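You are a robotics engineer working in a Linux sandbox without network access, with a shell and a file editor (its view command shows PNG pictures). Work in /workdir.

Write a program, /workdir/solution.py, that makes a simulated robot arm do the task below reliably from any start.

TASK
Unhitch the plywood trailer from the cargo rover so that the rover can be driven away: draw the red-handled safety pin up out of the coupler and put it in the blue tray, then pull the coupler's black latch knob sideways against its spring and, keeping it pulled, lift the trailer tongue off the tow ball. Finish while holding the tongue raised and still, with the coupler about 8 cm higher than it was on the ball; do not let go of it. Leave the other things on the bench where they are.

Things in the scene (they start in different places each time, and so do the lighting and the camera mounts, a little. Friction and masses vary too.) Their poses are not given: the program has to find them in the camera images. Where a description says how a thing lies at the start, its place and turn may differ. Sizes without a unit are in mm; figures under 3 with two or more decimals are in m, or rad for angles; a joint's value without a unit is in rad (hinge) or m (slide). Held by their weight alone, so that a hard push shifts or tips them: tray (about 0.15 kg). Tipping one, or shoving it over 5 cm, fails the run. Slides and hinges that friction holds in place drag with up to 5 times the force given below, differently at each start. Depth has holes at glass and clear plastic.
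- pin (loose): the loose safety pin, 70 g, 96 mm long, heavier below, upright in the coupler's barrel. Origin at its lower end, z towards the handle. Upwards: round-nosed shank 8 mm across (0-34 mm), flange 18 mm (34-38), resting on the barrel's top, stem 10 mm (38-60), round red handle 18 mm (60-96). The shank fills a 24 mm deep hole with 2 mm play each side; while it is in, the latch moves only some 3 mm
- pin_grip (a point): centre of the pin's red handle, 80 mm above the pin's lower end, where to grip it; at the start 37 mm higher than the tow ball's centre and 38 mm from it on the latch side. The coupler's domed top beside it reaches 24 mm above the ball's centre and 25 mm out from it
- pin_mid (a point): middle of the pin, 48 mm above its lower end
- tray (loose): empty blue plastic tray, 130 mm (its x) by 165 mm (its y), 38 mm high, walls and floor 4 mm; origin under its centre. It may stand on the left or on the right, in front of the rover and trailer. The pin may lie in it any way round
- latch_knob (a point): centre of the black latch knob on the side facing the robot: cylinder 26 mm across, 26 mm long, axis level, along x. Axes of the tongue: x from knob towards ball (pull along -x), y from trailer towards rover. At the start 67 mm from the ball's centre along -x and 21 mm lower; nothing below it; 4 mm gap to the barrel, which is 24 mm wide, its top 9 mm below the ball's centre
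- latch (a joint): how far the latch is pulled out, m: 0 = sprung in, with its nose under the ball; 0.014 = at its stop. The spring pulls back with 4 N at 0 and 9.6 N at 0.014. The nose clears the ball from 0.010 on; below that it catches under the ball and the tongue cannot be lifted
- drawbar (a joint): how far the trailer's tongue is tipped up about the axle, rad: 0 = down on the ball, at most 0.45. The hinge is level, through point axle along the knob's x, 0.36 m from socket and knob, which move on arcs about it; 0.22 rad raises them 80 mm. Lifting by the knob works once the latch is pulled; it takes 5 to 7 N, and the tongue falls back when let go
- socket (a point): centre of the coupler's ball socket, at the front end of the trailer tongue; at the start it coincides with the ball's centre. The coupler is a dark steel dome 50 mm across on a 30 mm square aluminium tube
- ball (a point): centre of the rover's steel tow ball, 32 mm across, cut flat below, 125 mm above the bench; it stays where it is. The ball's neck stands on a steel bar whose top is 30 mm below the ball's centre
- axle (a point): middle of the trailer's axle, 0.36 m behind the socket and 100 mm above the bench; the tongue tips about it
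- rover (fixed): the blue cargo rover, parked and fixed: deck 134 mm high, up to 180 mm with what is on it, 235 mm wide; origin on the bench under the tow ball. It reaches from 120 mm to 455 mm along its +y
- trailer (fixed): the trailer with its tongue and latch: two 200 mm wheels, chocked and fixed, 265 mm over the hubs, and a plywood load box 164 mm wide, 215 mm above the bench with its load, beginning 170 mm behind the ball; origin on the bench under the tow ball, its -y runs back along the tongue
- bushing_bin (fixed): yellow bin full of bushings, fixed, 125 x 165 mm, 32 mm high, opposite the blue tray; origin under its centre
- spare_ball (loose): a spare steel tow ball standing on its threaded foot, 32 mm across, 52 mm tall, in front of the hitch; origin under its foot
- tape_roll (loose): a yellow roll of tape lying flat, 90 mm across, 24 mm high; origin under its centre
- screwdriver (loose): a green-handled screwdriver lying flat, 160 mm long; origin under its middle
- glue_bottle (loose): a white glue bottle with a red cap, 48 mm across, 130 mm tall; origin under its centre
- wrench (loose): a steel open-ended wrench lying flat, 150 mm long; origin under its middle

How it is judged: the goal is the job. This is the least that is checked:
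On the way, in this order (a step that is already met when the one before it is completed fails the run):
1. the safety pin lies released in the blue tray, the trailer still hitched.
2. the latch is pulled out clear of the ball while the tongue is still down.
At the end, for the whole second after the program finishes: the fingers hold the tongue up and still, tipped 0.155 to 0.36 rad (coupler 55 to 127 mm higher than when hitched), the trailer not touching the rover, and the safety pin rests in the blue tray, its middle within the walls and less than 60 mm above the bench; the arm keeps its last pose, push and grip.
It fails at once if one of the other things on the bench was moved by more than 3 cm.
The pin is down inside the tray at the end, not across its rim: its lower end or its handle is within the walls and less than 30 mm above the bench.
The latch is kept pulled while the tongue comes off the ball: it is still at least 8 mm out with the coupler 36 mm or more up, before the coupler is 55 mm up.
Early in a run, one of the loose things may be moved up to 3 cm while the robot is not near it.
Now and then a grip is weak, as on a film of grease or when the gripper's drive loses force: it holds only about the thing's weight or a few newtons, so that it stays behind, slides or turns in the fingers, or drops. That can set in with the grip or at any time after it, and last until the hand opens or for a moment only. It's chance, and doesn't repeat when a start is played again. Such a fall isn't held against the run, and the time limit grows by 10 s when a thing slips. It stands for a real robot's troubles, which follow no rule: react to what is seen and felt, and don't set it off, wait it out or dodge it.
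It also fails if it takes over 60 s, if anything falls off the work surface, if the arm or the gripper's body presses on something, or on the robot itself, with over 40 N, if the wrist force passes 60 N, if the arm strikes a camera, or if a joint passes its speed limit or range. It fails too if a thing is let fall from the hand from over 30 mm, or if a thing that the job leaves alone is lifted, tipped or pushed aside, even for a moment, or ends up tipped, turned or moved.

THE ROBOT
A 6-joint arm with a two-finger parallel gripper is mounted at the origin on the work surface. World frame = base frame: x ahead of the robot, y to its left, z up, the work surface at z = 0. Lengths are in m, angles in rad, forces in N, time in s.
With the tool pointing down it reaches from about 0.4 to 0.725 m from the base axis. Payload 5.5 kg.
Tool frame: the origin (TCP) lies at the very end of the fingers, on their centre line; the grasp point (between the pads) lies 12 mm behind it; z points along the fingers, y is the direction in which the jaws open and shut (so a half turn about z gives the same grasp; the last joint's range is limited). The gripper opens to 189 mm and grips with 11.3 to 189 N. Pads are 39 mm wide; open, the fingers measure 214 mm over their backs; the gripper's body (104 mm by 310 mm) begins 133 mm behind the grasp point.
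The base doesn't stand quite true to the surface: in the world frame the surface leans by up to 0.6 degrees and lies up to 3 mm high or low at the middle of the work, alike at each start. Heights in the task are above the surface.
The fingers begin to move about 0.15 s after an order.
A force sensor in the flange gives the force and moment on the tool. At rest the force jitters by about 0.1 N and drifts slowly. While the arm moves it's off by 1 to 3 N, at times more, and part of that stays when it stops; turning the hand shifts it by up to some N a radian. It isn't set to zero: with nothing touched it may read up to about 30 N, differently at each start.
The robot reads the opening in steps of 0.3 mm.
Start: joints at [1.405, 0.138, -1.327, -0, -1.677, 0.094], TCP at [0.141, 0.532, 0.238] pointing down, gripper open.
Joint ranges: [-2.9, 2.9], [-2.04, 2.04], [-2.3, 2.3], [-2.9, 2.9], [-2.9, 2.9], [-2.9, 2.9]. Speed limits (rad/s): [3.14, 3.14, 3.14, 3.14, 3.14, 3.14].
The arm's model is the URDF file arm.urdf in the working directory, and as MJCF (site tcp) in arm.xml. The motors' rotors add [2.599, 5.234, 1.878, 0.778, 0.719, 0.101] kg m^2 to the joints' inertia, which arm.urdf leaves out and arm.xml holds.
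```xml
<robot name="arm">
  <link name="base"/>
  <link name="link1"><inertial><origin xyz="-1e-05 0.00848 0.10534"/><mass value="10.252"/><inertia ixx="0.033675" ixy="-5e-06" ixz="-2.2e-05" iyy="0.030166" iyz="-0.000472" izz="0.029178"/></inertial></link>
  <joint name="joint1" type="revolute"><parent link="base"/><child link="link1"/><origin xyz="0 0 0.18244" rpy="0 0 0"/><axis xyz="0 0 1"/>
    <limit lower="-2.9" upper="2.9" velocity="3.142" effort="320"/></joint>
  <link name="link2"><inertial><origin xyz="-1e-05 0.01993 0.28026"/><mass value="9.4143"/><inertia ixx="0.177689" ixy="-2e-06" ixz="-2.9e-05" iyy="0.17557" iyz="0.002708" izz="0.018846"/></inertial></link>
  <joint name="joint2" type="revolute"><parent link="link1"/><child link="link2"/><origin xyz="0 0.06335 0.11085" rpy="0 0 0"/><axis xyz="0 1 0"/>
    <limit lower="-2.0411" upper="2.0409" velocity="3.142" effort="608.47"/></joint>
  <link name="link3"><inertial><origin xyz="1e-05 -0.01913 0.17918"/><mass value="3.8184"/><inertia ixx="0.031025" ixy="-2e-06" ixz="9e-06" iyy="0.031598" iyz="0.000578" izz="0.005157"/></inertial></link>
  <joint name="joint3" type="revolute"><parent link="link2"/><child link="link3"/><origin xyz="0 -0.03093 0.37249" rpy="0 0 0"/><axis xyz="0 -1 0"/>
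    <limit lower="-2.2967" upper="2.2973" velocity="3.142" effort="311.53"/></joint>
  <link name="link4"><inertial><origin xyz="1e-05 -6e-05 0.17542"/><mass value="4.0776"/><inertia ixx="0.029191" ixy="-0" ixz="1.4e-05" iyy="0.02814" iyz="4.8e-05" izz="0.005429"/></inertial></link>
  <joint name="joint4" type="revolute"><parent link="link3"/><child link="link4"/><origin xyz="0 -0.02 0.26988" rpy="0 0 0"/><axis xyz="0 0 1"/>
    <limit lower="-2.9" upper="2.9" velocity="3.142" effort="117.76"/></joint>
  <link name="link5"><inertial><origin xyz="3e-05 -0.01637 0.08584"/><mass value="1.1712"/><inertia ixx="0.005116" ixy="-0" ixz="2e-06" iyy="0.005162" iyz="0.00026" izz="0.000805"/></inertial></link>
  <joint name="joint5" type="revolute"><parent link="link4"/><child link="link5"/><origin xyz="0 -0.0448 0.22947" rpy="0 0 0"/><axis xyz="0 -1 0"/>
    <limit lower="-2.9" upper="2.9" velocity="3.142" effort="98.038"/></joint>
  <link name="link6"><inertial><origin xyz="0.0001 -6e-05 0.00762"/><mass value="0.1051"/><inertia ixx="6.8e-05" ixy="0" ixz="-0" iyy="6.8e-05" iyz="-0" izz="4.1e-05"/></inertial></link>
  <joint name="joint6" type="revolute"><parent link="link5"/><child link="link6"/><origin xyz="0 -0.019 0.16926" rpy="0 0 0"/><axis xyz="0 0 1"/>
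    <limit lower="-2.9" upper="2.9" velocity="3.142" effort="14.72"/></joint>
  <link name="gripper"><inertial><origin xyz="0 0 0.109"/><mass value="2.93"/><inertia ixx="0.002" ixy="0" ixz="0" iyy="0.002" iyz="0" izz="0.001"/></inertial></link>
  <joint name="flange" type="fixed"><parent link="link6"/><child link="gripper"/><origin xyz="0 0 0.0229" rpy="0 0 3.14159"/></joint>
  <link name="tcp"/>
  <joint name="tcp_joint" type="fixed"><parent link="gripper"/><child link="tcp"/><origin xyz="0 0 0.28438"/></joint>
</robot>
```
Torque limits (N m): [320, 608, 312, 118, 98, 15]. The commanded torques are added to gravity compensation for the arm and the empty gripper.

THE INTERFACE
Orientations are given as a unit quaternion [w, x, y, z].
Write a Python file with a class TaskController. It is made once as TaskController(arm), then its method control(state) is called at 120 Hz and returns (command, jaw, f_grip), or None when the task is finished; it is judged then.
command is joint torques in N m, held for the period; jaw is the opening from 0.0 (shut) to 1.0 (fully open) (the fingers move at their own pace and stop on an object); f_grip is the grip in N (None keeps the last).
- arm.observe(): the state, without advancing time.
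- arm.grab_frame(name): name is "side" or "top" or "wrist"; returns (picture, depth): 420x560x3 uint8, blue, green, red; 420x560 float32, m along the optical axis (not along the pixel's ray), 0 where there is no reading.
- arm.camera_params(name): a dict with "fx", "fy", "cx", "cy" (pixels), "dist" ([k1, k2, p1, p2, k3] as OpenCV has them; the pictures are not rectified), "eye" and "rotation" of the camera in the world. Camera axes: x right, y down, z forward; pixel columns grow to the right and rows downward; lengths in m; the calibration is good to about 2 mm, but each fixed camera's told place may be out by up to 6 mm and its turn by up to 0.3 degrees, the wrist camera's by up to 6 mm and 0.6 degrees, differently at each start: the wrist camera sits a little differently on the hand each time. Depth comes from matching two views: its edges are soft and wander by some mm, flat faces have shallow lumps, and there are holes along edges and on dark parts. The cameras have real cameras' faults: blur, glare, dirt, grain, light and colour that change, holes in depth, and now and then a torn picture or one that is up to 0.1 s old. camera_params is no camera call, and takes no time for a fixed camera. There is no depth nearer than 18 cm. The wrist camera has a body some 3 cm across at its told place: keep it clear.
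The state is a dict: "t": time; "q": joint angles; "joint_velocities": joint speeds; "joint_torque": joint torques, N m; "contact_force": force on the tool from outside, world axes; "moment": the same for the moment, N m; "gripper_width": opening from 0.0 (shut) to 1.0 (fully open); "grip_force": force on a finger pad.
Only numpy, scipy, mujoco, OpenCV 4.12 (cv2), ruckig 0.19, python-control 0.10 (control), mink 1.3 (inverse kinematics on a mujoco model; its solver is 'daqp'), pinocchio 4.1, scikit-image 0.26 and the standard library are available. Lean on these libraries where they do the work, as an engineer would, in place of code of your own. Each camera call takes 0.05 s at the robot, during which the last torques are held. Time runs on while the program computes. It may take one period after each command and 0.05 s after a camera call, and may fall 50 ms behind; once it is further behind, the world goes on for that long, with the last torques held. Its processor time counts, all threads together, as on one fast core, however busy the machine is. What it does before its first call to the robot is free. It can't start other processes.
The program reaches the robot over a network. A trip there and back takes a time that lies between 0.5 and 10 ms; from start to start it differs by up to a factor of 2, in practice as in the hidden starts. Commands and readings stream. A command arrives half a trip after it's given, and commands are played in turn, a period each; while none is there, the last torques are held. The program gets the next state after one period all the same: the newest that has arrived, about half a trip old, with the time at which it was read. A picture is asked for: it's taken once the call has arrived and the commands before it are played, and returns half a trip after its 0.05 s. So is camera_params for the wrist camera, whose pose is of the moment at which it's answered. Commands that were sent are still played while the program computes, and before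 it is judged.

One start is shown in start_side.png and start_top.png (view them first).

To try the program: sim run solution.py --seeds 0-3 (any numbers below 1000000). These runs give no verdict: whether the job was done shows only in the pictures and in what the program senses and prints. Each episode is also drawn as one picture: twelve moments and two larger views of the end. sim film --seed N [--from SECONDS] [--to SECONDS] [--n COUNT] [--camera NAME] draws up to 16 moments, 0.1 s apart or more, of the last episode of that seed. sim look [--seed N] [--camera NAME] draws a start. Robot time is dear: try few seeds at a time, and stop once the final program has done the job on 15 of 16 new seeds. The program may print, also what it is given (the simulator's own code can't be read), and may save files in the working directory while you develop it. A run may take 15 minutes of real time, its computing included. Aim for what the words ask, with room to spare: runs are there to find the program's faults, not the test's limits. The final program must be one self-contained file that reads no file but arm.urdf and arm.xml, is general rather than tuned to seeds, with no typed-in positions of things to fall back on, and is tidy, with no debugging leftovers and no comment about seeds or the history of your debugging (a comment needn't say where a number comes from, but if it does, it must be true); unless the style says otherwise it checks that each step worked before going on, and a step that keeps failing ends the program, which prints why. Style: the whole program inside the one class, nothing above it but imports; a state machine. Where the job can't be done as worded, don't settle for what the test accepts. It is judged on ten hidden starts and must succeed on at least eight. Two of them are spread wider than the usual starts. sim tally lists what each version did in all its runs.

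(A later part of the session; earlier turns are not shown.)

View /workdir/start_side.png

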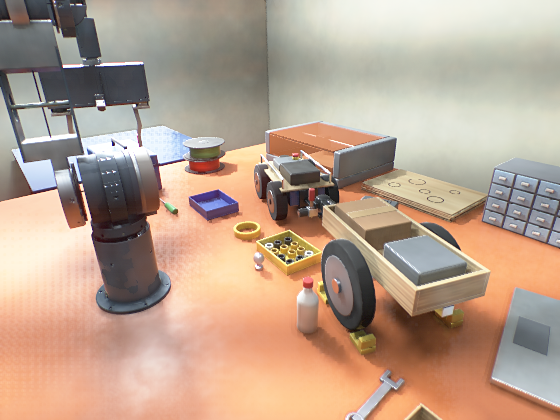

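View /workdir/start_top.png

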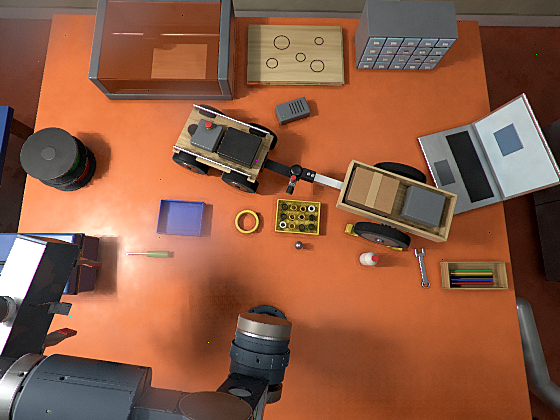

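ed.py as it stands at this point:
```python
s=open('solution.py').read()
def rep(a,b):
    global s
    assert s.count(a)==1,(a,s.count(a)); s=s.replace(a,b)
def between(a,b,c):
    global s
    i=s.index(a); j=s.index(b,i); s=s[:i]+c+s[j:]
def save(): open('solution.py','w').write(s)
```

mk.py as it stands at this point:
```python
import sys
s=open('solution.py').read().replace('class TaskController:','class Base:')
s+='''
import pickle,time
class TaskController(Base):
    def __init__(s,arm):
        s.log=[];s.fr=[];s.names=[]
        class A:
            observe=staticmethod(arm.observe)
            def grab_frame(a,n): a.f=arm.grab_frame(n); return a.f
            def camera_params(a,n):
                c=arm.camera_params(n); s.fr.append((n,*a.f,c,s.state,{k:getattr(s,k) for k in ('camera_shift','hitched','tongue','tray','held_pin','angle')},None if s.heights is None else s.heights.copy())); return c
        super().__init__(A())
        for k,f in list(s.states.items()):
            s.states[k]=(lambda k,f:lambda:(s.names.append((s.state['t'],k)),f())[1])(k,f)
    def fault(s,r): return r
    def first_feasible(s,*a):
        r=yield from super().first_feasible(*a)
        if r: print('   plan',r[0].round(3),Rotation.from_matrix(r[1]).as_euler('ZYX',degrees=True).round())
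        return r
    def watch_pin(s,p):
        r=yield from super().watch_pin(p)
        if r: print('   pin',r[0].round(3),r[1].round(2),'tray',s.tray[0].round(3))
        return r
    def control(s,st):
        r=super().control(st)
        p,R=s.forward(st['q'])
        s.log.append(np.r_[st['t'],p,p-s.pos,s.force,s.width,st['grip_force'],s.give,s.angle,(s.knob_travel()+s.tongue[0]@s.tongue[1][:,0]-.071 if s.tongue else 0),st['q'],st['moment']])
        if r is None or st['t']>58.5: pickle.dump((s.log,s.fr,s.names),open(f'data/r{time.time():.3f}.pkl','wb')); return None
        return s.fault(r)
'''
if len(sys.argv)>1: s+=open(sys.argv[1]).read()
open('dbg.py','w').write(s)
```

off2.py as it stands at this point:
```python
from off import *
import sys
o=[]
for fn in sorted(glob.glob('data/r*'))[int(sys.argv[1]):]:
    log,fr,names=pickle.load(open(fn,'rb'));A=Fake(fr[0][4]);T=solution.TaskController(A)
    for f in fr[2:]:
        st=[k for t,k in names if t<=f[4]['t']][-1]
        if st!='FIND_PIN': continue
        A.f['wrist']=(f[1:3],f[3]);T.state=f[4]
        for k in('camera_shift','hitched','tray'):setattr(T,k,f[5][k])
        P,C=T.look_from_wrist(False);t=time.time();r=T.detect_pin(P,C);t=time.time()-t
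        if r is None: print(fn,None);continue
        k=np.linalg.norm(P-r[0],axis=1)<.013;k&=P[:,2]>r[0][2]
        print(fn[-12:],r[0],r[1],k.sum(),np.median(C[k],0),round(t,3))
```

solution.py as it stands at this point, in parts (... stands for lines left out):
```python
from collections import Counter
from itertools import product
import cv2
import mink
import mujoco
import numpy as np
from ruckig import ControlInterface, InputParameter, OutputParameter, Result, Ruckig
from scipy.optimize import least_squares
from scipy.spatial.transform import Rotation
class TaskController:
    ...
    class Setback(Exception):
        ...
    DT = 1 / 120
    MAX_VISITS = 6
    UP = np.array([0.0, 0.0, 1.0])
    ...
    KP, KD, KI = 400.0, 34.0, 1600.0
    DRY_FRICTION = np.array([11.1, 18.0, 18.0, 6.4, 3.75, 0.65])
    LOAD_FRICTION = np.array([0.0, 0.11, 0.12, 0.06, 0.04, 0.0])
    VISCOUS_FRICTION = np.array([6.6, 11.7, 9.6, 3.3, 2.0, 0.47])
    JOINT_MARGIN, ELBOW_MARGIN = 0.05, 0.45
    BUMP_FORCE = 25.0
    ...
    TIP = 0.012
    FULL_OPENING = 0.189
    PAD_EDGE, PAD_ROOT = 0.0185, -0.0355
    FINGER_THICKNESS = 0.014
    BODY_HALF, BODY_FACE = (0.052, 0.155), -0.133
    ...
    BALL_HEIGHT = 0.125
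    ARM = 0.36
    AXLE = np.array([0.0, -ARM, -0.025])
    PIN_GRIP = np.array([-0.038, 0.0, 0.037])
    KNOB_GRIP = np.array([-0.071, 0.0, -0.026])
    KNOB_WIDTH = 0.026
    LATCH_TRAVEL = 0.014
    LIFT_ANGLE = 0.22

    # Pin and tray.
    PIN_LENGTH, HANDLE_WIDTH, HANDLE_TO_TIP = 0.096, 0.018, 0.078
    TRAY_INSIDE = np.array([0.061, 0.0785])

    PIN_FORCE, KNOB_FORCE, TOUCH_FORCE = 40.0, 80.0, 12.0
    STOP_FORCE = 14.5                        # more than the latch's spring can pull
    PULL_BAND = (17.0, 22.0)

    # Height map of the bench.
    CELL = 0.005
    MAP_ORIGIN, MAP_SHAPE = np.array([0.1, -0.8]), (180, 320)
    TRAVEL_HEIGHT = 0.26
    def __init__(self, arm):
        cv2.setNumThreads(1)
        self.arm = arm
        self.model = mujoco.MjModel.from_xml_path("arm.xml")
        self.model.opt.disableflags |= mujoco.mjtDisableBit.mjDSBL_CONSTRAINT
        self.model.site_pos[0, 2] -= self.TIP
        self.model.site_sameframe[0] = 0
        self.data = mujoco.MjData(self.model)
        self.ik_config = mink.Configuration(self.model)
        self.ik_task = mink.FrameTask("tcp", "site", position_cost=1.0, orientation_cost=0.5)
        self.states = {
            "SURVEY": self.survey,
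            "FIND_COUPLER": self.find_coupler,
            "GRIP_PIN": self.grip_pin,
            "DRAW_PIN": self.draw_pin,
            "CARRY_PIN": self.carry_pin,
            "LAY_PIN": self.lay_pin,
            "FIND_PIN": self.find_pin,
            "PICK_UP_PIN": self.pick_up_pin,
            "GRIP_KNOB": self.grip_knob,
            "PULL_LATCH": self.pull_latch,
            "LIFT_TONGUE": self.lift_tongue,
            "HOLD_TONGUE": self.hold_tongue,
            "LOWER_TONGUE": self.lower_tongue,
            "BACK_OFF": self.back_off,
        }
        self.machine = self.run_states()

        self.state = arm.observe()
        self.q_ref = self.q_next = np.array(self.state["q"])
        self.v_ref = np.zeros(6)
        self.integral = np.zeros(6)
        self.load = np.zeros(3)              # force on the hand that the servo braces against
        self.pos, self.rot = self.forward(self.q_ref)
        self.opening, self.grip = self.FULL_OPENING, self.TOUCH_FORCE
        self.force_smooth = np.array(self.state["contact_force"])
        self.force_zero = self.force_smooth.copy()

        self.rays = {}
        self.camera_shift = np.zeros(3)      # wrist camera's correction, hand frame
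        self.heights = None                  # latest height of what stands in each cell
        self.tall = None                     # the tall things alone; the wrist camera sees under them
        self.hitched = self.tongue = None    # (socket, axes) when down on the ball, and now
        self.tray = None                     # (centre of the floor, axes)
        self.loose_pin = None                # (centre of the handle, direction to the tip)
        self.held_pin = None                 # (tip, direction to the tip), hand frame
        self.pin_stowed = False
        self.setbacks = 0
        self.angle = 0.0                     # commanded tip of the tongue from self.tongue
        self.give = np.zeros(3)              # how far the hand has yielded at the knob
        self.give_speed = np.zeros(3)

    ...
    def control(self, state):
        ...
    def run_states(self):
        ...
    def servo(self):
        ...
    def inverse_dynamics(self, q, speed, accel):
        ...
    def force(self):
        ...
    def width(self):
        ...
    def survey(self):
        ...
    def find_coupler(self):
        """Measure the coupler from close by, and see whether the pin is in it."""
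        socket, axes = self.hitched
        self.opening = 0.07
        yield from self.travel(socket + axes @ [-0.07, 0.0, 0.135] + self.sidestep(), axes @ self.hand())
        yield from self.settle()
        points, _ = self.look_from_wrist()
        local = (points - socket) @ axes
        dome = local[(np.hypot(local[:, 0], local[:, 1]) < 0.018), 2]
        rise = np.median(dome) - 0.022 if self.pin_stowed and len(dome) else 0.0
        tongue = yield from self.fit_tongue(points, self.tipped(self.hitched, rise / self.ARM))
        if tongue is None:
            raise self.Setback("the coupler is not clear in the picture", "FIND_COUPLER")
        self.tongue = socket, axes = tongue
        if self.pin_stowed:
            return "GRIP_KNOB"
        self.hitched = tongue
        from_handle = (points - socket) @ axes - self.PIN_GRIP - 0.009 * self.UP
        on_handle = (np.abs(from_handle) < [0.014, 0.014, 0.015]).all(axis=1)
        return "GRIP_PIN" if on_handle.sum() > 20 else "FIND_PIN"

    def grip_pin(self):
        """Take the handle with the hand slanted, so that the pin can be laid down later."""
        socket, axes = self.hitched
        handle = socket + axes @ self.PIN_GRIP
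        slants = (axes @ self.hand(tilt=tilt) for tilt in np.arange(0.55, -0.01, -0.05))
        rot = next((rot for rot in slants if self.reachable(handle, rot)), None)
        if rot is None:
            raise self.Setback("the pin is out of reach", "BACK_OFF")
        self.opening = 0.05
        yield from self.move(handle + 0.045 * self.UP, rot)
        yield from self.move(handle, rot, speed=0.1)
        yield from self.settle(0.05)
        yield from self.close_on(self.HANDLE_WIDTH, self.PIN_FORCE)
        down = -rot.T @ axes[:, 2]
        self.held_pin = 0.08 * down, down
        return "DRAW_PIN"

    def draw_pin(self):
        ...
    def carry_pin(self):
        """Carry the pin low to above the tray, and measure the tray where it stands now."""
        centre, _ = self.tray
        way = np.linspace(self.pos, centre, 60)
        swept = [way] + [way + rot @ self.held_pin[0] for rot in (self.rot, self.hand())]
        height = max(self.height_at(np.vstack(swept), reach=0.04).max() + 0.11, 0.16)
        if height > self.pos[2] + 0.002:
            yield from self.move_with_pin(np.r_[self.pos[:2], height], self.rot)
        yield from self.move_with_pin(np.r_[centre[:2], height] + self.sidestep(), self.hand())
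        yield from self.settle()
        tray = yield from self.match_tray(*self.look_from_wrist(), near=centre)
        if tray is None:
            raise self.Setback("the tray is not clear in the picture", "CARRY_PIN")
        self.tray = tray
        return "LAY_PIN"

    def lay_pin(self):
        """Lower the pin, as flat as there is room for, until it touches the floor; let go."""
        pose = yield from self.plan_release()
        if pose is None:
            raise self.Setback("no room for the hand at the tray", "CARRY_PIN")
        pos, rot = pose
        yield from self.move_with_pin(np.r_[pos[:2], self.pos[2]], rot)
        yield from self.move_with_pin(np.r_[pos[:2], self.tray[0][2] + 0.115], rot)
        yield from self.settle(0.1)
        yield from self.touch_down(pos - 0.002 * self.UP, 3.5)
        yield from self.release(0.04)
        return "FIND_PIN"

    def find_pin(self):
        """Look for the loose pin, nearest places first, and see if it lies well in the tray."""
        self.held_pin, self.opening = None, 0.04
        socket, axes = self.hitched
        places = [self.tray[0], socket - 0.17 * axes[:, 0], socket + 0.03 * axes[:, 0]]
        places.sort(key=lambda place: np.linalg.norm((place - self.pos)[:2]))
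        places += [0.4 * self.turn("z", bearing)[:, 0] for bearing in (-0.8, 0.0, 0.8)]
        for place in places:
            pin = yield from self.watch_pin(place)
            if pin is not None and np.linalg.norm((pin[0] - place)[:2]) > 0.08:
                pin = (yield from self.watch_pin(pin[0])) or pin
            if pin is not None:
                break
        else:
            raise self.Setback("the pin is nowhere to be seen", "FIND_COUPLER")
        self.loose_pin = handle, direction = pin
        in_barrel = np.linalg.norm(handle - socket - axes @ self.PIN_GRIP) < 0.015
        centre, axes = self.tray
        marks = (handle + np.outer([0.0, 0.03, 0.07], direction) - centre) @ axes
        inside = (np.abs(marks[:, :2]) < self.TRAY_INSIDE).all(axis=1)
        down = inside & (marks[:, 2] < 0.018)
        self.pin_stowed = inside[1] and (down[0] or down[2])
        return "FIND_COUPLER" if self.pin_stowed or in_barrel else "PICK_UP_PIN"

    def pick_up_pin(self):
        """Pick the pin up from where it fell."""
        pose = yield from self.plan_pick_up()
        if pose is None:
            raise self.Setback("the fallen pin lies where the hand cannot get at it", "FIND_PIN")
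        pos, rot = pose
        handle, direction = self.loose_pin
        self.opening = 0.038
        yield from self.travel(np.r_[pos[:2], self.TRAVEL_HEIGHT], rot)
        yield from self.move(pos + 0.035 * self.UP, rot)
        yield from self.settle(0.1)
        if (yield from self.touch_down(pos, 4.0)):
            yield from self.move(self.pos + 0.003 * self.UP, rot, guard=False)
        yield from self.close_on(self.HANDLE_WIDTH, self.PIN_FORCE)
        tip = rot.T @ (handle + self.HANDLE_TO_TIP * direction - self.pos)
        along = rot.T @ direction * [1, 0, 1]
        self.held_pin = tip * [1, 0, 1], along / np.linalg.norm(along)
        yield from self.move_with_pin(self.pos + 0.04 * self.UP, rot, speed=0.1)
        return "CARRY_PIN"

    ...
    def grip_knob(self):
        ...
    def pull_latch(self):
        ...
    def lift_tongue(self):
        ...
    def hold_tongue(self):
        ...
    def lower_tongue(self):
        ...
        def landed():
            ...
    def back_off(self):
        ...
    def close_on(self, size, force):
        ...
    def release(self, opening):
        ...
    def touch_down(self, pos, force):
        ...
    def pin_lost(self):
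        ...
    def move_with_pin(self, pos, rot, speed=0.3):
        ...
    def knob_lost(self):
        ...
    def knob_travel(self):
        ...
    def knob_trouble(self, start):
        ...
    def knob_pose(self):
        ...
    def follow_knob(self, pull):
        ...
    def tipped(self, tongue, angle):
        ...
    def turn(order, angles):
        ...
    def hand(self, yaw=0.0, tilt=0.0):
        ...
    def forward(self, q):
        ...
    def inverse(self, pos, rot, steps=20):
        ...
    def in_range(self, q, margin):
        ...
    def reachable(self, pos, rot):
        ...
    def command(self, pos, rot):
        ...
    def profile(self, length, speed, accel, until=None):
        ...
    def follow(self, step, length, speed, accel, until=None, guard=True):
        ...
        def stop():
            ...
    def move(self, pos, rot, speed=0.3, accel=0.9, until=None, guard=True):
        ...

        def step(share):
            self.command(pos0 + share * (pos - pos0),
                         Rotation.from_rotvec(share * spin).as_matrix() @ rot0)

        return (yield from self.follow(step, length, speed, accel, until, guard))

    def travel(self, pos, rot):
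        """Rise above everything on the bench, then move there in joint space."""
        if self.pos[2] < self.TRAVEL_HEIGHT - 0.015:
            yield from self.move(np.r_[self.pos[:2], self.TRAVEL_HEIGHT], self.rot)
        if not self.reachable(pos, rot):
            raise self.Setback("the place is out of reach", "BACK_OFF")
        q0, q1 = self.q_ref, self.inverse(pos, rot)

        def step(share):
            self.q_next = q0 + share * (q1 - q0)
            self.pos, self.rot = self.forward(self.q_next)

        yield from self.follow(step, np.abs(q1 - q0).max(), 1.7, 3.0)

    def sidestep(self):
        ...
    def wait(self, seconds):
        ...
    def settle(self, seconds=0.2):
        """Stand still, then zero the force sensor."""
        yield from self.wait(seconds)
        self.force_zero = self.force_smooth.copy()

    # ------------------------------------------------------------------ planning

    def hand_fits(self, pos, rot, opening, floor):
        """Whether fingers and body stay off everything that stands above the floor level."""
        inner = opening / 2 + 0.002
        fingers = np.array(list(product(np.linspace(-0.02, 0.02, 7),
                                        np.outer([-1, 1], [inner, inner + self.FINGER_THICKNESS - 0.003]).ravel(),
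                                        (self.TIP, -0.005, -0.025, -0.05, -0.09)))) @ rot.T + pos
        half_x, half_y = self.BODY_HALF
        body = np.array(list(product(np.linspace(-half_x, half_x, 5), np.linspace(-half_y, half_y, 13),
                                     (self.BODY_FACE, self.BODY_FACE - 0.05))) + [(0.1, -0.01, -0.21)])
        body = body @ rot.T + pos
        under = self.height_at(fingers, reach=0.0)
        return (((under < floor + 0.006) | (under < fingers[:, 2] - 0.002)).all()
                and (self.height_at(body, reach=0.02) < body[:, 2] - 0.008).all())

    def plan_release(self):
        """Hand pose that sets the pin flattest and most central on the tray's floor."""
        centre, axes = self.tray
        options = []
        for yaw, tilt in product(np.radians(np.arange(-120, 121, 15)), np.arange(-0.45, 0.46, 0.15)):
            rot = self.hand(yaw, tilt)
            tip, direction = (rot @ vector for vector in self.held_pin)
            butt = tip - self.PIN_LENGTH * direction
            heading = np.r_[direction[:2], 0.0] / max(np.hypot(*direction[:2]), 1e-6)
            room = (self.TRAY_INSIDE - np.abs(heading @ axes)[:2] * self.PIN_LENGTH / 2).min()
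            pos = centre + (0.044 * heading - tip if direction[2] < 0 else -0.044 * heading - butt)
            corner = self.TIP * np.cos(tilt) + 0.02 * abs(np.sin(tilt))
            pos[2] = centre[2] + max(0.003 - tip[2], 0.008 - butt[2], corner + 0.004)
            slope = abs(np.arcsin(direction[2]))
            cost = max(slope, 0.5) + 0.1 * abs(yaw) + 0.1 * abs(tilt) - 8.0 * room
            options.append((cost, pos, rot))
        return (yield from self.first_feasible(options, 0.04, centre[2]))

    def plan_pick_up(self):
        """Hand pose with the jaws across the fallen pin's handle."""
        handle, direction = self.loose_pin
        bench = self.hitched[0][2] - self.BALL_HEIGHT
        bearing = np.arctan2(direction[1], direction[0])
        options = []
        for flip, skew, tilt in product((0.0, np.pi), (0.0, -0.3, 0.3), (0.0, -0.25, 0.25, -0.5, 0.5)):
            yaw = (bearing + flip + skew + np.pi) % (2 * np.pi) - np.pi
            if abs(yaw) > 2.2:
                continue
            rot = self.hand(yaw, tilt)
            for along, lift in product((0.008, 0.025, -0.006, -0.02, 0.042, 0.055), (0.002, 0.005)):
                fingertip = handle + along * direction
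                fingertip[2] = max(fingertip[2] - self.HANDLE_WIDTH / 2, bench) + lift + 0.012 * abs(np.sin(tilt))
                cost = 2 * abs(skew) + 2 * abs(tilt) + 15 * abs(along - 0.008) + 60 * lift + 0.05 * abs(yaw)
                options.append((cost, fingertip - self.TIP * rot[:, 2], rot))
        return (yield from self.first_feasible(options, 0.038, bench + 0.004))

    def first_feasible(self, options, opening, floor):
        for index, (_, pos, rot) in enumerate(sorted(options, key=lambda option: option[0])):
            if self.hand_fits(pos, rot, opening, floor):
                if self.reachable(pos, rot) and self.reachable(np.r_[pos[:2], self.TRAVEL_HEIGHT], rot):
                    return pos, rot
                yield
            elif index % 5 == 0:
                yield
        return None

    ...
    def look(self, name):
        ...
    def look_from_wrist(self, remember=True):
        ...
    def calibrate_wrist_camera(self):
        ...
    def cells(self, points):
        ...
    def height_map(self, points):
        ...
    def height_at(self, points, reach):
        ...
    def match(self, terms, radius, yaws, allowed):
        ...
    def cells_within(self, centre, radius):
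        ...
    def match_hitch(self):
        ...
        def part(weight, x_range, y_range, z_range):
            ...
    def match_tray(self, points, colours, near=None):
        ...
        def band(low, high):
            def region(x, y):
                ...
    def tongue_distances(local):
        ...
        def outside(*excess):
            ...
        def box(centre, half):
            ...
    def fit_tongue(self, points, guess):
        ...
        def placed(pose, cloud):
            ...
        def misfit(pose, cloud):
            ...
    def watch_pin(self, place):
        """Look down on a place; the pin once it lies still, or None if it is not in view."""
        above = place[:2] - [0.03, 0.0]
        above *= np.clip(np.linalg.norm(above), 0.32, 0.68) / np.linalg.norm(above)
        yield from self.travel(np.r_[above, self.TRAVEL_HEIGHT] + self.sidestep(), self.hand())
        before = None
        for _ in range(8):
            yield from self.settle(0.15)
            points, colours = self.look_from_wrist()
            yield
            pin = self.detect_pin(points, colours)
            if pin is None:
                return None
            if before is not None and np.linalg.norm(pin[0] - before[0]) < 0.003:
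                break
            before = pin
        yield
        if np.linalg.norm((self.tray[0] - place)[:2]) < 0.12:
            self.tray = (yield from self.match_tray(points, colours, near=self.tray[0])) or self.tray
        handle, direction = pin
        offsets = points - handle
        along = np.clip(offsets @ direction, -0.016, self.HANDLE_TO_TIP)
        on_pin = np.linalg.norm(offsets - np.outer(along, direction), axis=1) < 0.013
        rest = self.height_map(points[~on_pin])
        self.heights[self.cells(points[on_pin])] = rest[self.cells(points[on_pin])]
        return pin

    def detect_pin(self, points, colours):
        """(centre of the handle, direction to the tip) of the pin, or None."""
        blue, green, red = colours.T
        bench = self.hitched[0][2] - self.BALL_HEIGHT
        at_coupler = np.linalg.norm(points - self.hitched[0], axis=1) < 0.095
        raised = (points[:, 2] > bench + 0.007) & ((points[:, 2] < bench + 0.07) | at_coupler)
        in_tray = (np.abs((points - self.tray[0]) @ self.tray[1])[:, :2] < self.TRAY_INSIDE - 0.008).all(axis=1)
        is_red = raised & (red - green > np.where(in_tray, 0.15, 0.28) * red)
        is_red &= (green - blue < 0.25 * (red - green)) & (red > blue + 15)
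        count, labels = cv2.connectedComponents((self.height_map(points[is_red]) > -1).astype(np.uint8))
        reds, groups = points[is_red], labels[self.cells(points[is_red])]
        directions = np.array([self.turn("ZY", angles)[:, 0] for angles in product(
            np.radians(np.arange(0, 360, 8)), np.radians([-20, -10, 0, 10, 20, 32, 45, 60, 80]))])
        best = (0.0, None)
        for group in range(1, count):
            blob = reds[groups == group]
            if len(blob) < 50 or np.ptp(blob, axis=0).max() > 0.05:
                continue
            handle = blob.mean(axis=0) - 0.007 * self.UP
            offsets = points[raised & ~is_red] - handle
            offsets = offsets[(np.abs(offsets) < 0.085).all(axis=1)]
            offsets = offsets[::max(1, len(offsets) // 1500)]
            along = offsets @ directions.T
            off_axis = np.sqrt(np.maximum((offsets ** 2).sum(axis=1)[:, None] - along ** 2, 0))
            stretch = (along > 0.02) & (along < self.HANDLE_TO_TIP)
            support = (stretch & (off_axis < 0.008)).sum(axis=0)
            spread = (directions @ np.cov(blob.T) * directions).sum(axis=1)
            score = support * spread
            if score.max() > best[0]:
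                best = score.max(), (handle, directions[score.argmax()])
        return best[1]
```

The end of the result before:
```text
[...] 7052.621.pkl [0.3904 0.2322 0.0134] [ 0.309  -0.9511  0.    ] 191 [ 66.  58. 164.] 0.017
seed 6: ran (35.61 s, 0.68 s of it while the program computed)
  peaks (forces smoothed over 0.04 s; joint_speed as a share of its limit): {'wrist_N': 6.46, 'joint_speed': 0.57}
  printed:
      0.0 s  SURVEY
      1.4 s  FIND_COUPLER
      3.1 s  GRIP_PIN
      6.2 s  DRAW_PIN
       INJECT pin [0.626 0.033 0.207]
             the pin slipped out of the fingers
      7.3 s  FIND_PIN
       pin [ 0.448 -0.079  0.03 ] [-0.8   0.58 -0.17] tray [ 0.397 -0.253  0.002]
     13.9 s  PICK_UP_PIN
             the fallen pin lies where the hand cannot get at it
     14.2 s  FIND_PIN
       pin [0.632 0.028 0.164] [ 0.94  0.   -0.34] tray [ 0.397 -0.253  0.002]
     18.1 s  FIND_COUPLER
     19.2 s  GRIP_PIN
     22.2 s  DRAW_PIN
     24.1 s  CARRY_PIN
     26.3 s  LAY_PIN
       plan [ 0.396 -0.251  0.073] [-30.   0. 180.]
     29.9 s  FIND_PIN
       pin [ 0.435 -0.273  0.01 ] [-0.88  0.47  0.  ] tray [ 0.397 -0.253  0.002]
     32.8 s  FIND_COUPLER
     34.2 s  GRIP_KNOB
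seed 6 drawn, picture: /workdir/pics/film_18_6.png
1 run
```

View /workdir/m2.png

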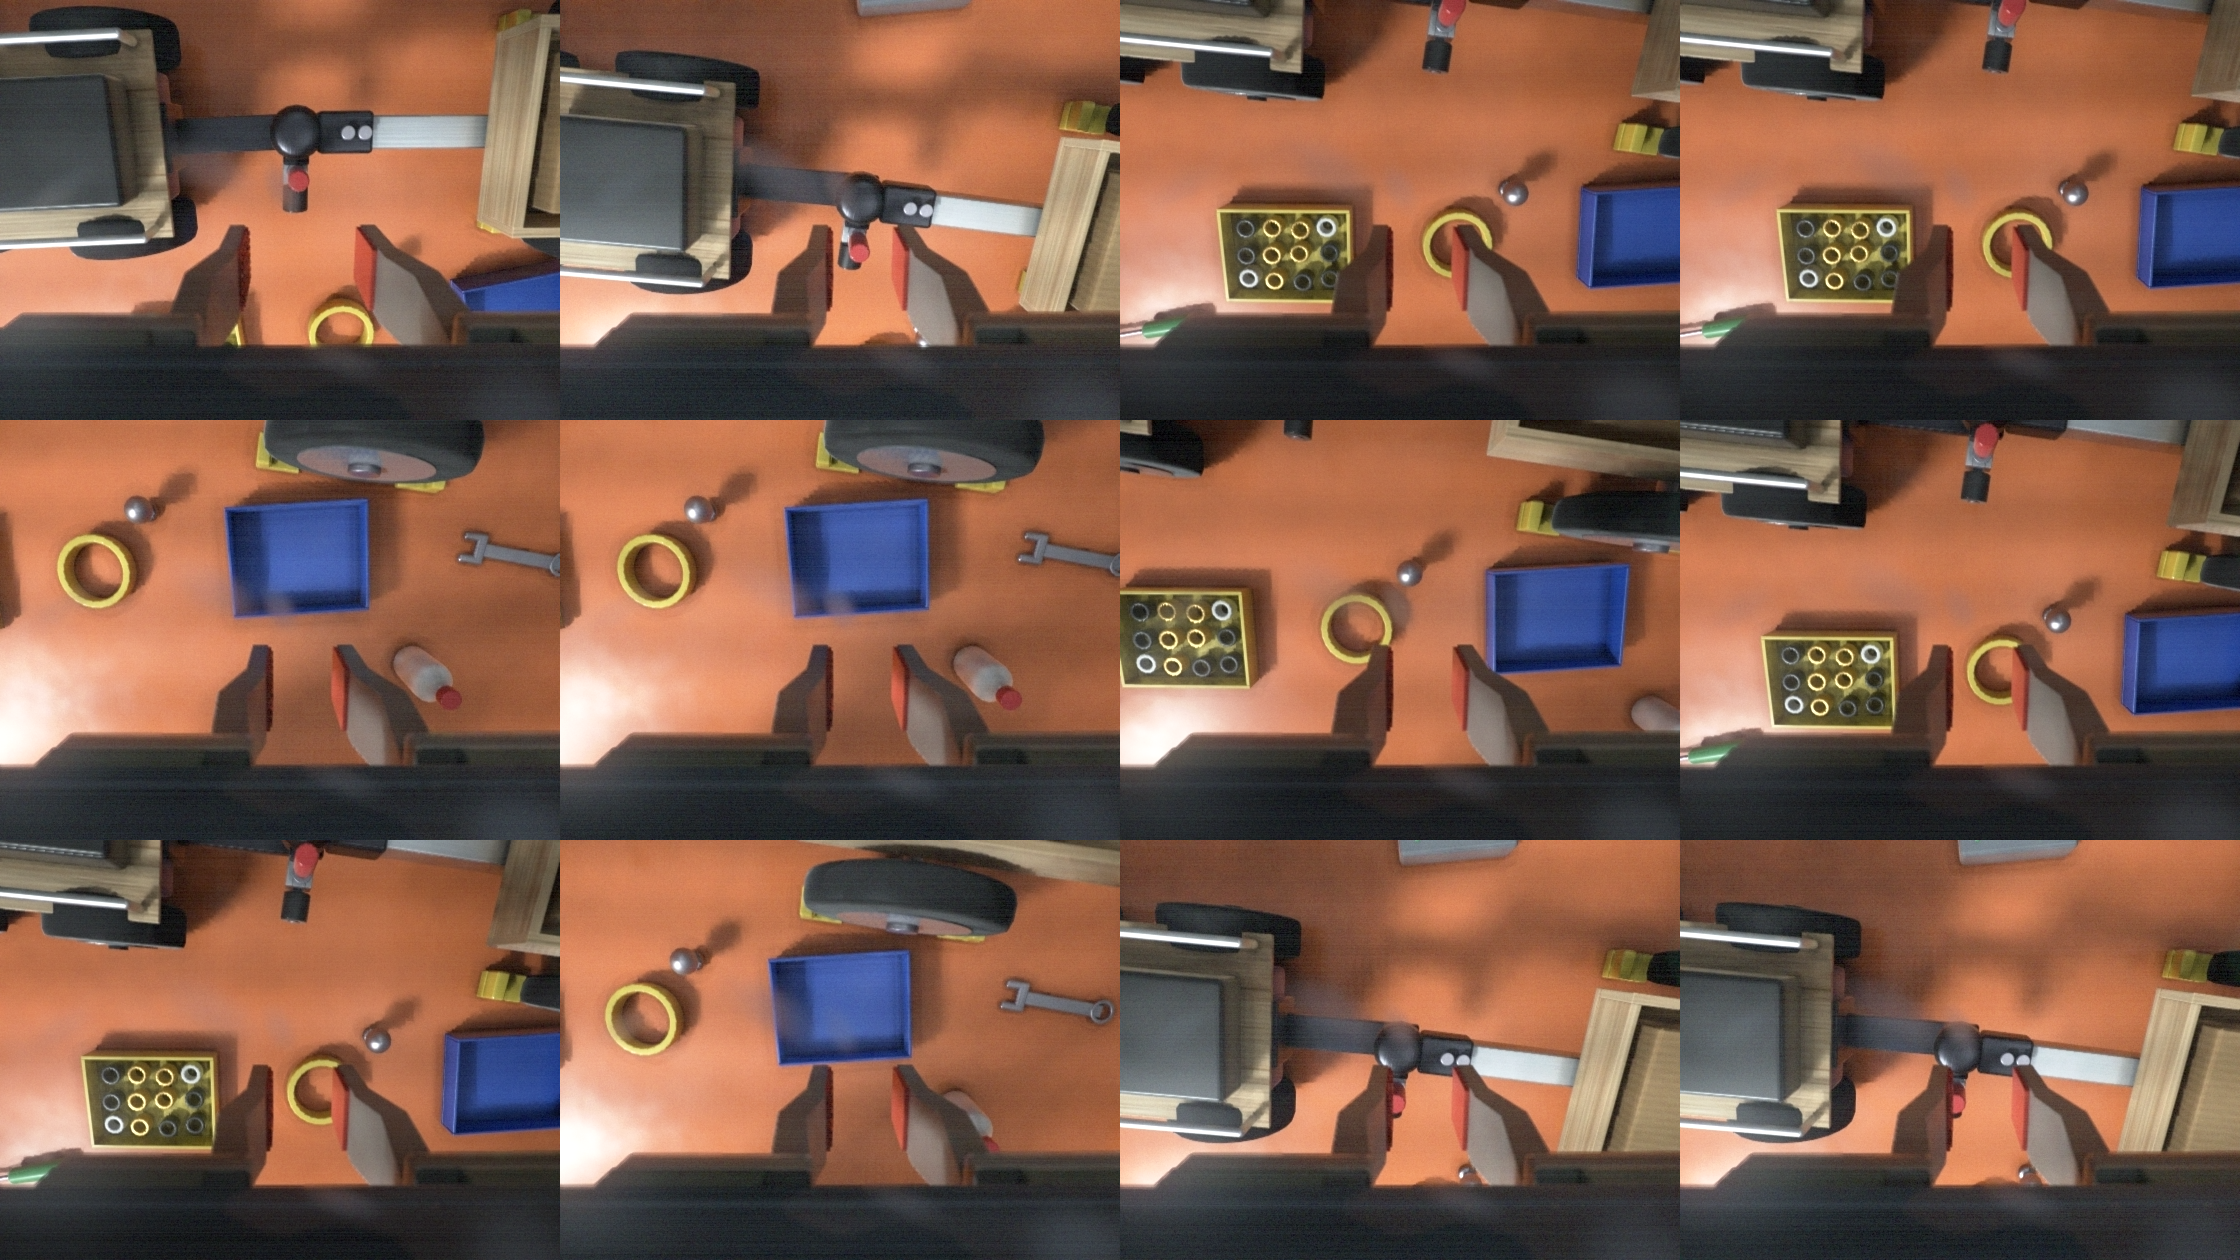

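```bash
cd /workdir; python - <<'E'
from ed import *
between("    def detect_pin","        return best[1]",'''    def pin_in_barrel(self, points):
        socket, axes = self.hitched
        from_handle = (points - socket) @ axes - self.PIN_GRIP - 0.009 * self.UP
        return (np.abs(from_handle) < [0.014, 0.014, 0.015]).all(axis=1).sum() > 20

    def detect_pin(self, points, colours):
        """(centre of the handle, direction to the tip) of a red handle with a shaft, or None."""
        bench = self.hitched[0][2] - self.BALL_HEIGHT
        at_coupler = np.linalg.norm(points - self.hitched[0], axis=1) < 0.095
        raised = (points[:, 2] > bench + 0.007) & ((points[:, 2] < bench + 0.07) | at_coupler)
        points, (blue, green, red) = points[raised], colours[raised].T
        in_tray = (np.abs((points - self.tray[0]) @ self.tray[1])[:, :2] < self.TRAY_INSIDE - 0.006).all(axis=1)
        is_red = (red - green > np.where(in_tray, 0.15, 0.28) * red) & (red > blue + 15)
        is_red &= green - blue < np.where(in_tray, 0.4, 0.18) * (red - green)
        count, labels = cv2.connectedComponents((self.height_map(points[is_red]) > -1).astype(np.uint8))
        reds, groups = points[is_red], labels[self.cells(points[is_red])]
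        angles = product(np.arange(0, 360, 6), (-30, -20, -10, 0, 10, 20, 32, 45, 60, 80))
        directions = self.turn("ZY", np.radians(list(angles)))[:, :, 0]
        best = (0.0, None)
        for group in range(1, count):
            blob = reds[groups == group]
            blob = blob[np.linalg.norm(blob - np.median(blob, axis=0), axis=1) < 0.028]
            if len(blob) < 90:
                continue
            handle = blob.mean(axis=0) - 0.007 * self.UP
            offsets = points[~is_red] - handle
            offsets = offsets[np.linalg.norm(offsets, axis=1) < 0.085]
            along = offsets.astype(np.float32) @ directions.T.astype(np.float32)
            off_axis = (offsets ** 2).sum(axis=1, dtype=np.float32)[:, None] - along ** 2
            support = ((along > 0.02) & (along < self.HANDLE_TO_TIP) & (off_axis < 0.008 ** 2)).sum(axis=0)
            spread = (directions @ np.cov(blob.T) * directions).sum(axis=1)
            score = np.minimum(support, len(blob)) * spread
            pick = score.argmax()
            if support[pick] > 15 and spread[pick] > 0.005 ** 2 and score[pick] > best[0]:
                best = score[pick], (handle, directions[pick])
''')
between("        from_handle = (points - socket) @ axes - self.PIN_GRIP - 0.009 * self.UP\n        on_handle","    def grip_pin",'''        return "GRIP_PIN" if self.pin_in_barrel(points) else "FIND_PIN"

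''')
between("        self.held_pin, self.opening = None, 0.04","        centre, axes = self.tray\n        marks",'''        self.held_pin, self.opening = None, 0.1
        socket, axes = self.hitched
        places = [self.tray[0], socket - 0.17 * axes[:, 0], socket - 0.04 * axes[:, 0]]
        places.sort(key=lambda place: np.linalg.norm((place - self.pos)[:2]))
        places += [0.4 * self.turn("z", bearing)[:, 0] for bearing in (-0.8, 0.0, 0.8)]
        places.append(socket + 0.1 * axes[:, 0])
        for place in places:
            points, pin = yield from self.watch_pin(place)
            if self.pin_in_barrel(points):
                return "FIND_COUPLER"
            if pin is not None and np.linalg.norm((pin[0] - place)[:2]) > 0.08:
                _, pin = yield from self.watch_pin(pin[0])
            if pin is not None:
                break
        else:
            raise self.Setback("the pin is nowhere to be seen", "FIND_COUPLER")
        self.loose_pin = handle, direction = pin
''')
rep(' if self.pin_stowed or in_barrel else',' if self.pin_stowed else')
rep("""the pin once it lies still, or None if it is not in view.""","""returns the points, and the pin once it lies still (or None).""")
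rep("""            if pin is None:
                return None
""","""            if pin is None:
                return points, None
""")
rep("""rest[self.cells(points[on_pin])]
        return pin""","""rest[self.cells(points[on_pin])]
        return points, pin""")
rep("""        yield from self.release(0.04)
""","""        yield from self.release(0.04)
        yield from self.rise()
""")
between("    def travel","        if not self.reachable(pos, rot):",'''    def rise(self):
        if self.pos[2] < self.TRAVEL_HEIGHT - 0.015:
            yield from self.move(np.r_[self.pos[:2], self.TRAVEL_HEIGHT], self.rot, speed=0.4)

    def travel(self, pos, rot, opening):
        """Rise above everything on the bench, then set the jaws and move in joint space."""
        yield from self.rise()
        self.opening = opening
''')
rep("""        yield from self.rise()
        return "FIND_PIN\"""","""        return "FIND_PIN\"""")
rep("self.held_pin, self.opening = None, 0.1","self.held_pin = None")
rep("""        self.opening = 0.07
        yield from self.travel(socket + axes @ [-0.07, 0.0, 0.135] + self.sidestep(), axes @ self.hand())""","""        yield from self.travel(socket + axes @ [-0.07, 0.0, 0.135] + self.sidestep(), axes @ self.hand(), 0.07)""")
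rep("""        self.opening = 0.038
        yield from self.travel(np.r_[pos[:2], self.TRAVEL_HEIGHT], rot)""","""        yield from self.travel(np.r_[pos[:2], self.TRAVEL_HEIGHT], rot, self.PIN_OPENING)""")
rep("self.sidestep(), self.hand())\n        before","self.sidestep(), self.hand(), 0.12)\n        before")
rep("self.release(0.04)","self.release(self.PIN_OPENING)")
rep("(options, 0.04, centre[2])","(options, centre[2])");rep("(options, 0.038, bench","(options, bench")
rep("first_feasible(self, options, opening, floor)","first_feasible(self, options, floor)")
rep("self.hand_fits(pos, rot, opening, floor)","self.hand_fits(pos, rot, floor)")
rep("def hand_fits(self, pos, rot, opening, floor)","def hand_fits(self, pos, rot, floor)")
rep("inner = opening / 2","inner = self.PIN_OPENING / 2")
rep("    TRAY_INSIDE =","    PIN_OPENING = 0.038\n    TRAY_INSIDE =")
save()
E
sed -i "s/if r: print('   pin',r\[0\].round(3),r\[1\].round(2)/if r[1]: print('   pin',r[1][0].round(3),r[1][1].round(2)/" mk.py
sed -i "s/if st!='FIND_PIN': continue/if st not in('FIND_PIN','FIND_COUPLER'): continue/; s/print(fn,None)/print(st,None,T.pin_in_barrel(P))/" off2.py
OMP_NUM_THREADS=1 python off2.py 0
```

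```text
6860.066.pkl [ 0.4816 -0.1405  0.0115] [-0.1801 -0.8471  0.5   ] 50 [ 86.  87. 133.] 0.03
6860.066.pkl [ 0.3948 -0.1499  0.0105] [0.5   0.866 0.   ] 173 [102.  94. 223.] 0.008
6860.066.pkl [ 0.3949 -0.1498  0.0105] [0.5   0.866 0.   ] 173 [101.  93. 223.] 0.008
6860.066.pkl [ 0.4869 -0.1149  0.0114] [-0.0982 -0.9345  0.342 ] 44 [ 78.  79. 127.] 0.008
FIND_COUPLER None True
6903.656.pkl [ 0.4635 -0.1876  0.0084] [-0.0982 -0.9345  0.342 ] 43 [61. 59. 87.] 0.016
6903.656.pkl [ 0.4036 -0.1438  0.0107] [-0. -1.  0.] 188 [ 66.  62. 149.] 0.008
6903.656.pkl [ 0.4035 -0.1438  0.0105] [-0. -1.  0.] 183 [ 66.  64. 150.] 0.008
6903.656.pkl [ 0.4624 -0.198   0.0076] [0.0905 0.8613 0.5   ] 34 [60.  59.  90.5] 0.01
6903.891.pkl [0.5966 0.1364 0.1321] [ 0.0982 -0.9345  0.342 ] 160 [16. 15. 36.] 0.029
6903.891.pkl [0.3822 0.1692 0.0131] [0. 1. 0.] 182 [ 61.   56.  133.5] 0.009
6903.891.pkl [0.3821 0.1691 0.0125] [0. 1. 0.] 171 [ 61.  55. 132.] 0.008
6903.891.pkl [0.3832 0.1682 0.0126] [0. 1. 0.] 161 [ 64.  57. 140.] 0.007
FIND_COUPLER None True
6957.926.pkl [0.4742 0.2911 0.0125] [-0.7431  0.6691  0.    ] 190 [ 54.  49. 137.] 0.016
6957.926.pkl [0.4743 0.2911 0.0131] [-0.7431  0.6691  0.    ] 207 [ 54.  49. 136.] 0.014
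FIND_COUPLER None False
FIND_COUPLER None True
6980.143.pkl [ 0.3918 -0.3345  0.0107] [0.309  0.9511 0.    ] 202 [36. 31. 99.] 0.008
6980.143.pkl [ 0.3917 -0.3345  0.0106] [0.309  0.9511 0.    ] 199 [36. 31. 99.] 0.009
FIND_COUPLER None False
FIND_COUPLER None True
7052.621.pkl [0.5516 0.1748 0.0094] [0.9945 0.1045 0.    ] 252 [ 68.   76.  176.5] 0.006
7052.621.pkl [0.5513 0.1748 0.0092] [0.9794 0.1029 0.1736] 242 [ 67.   74.5 173.5] 0.006
7052.621.pkl [0.3905 0.2323 0.0134] [ 0.2079 -0.9781  0.    ] 183 [ 66.  58. 164.] 0.008
7052.621.pkl [0.3904 0.2322 0.0134] [ 0.2079 -0.9781  0.    ] 191 [ 66.  58. 164.] 0.009
FIND_COUPLER None False
FIND_COUPLER None True
7190.384.pkl [ 0.4398 -0.2691  0.0082] [0.     0.9848 0.1736] 74 [35.5 36.  54. ] 0.021
7190.384.pkl [0.6314 0.0314 0.1663] [ 0.8065  0.2621 -0.5299] 194 [ 92.5  91.  191.5] 0.014
7190.384.pkl [ 0.4591 -0.2028  0.0136] [-0.     -0.9397  0.342 ] 35 [46. 49. 78.] 0.012
7190.384.pkl [ 0.4584 -0.196   0.0134] [ 0.1045 -0.9945  0.    ] 37 [42. 43. 73.] 0.011
FIND_PIN None False
FIND_PIN None False
FIND_PIN None False
7190.384.pkl [ 0.4598 -0.2205  0.0136] [ 0.1045 -0.9945  0.    ] 38 [39.5 46.  72.5] 0.015
7190.384.pkl [0.6254 0.0315 0.1669] [-0.4755  0.1545 -0.866 ] 386 [ 64.5  64.  161. ] 0.009
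FIND_PIN None False
7190.384.pkl [0.6314 0.0274 0.1652] [ 0.7032 -0.0739 -0.7071] 84 [ 59.5  65.  152. ] 0.012
7190.384.pkl [0.632  0.0276 0.165 ] [ 0.7032 -0.0739 -0.7071] 65 [ 47.  53. 127.] 0.01
7190.384.pkl [ 0.4604 -0.2267  0.0117] [-0.0982  0.9345  0.342 ] 66 [46.  45.  64.5] 0.014
7190.384.pkl [ 0.4354 -0.2726  0.0105] [-0.866  0.5    0.   ] 220 [ 72.  65. 160.] 0.006
7190.384.pkl [ 0.4354 -0.2727  0.0103] [-0.866  0.5    0.   ] 217 [ 70.  62. 157.] 0.006
7190.384.pkl [ 0.4606 -0.2318  0.0106] [-0.0982  0.9345  0.342 ] 65 [40. 41. 59.] 0.008
```

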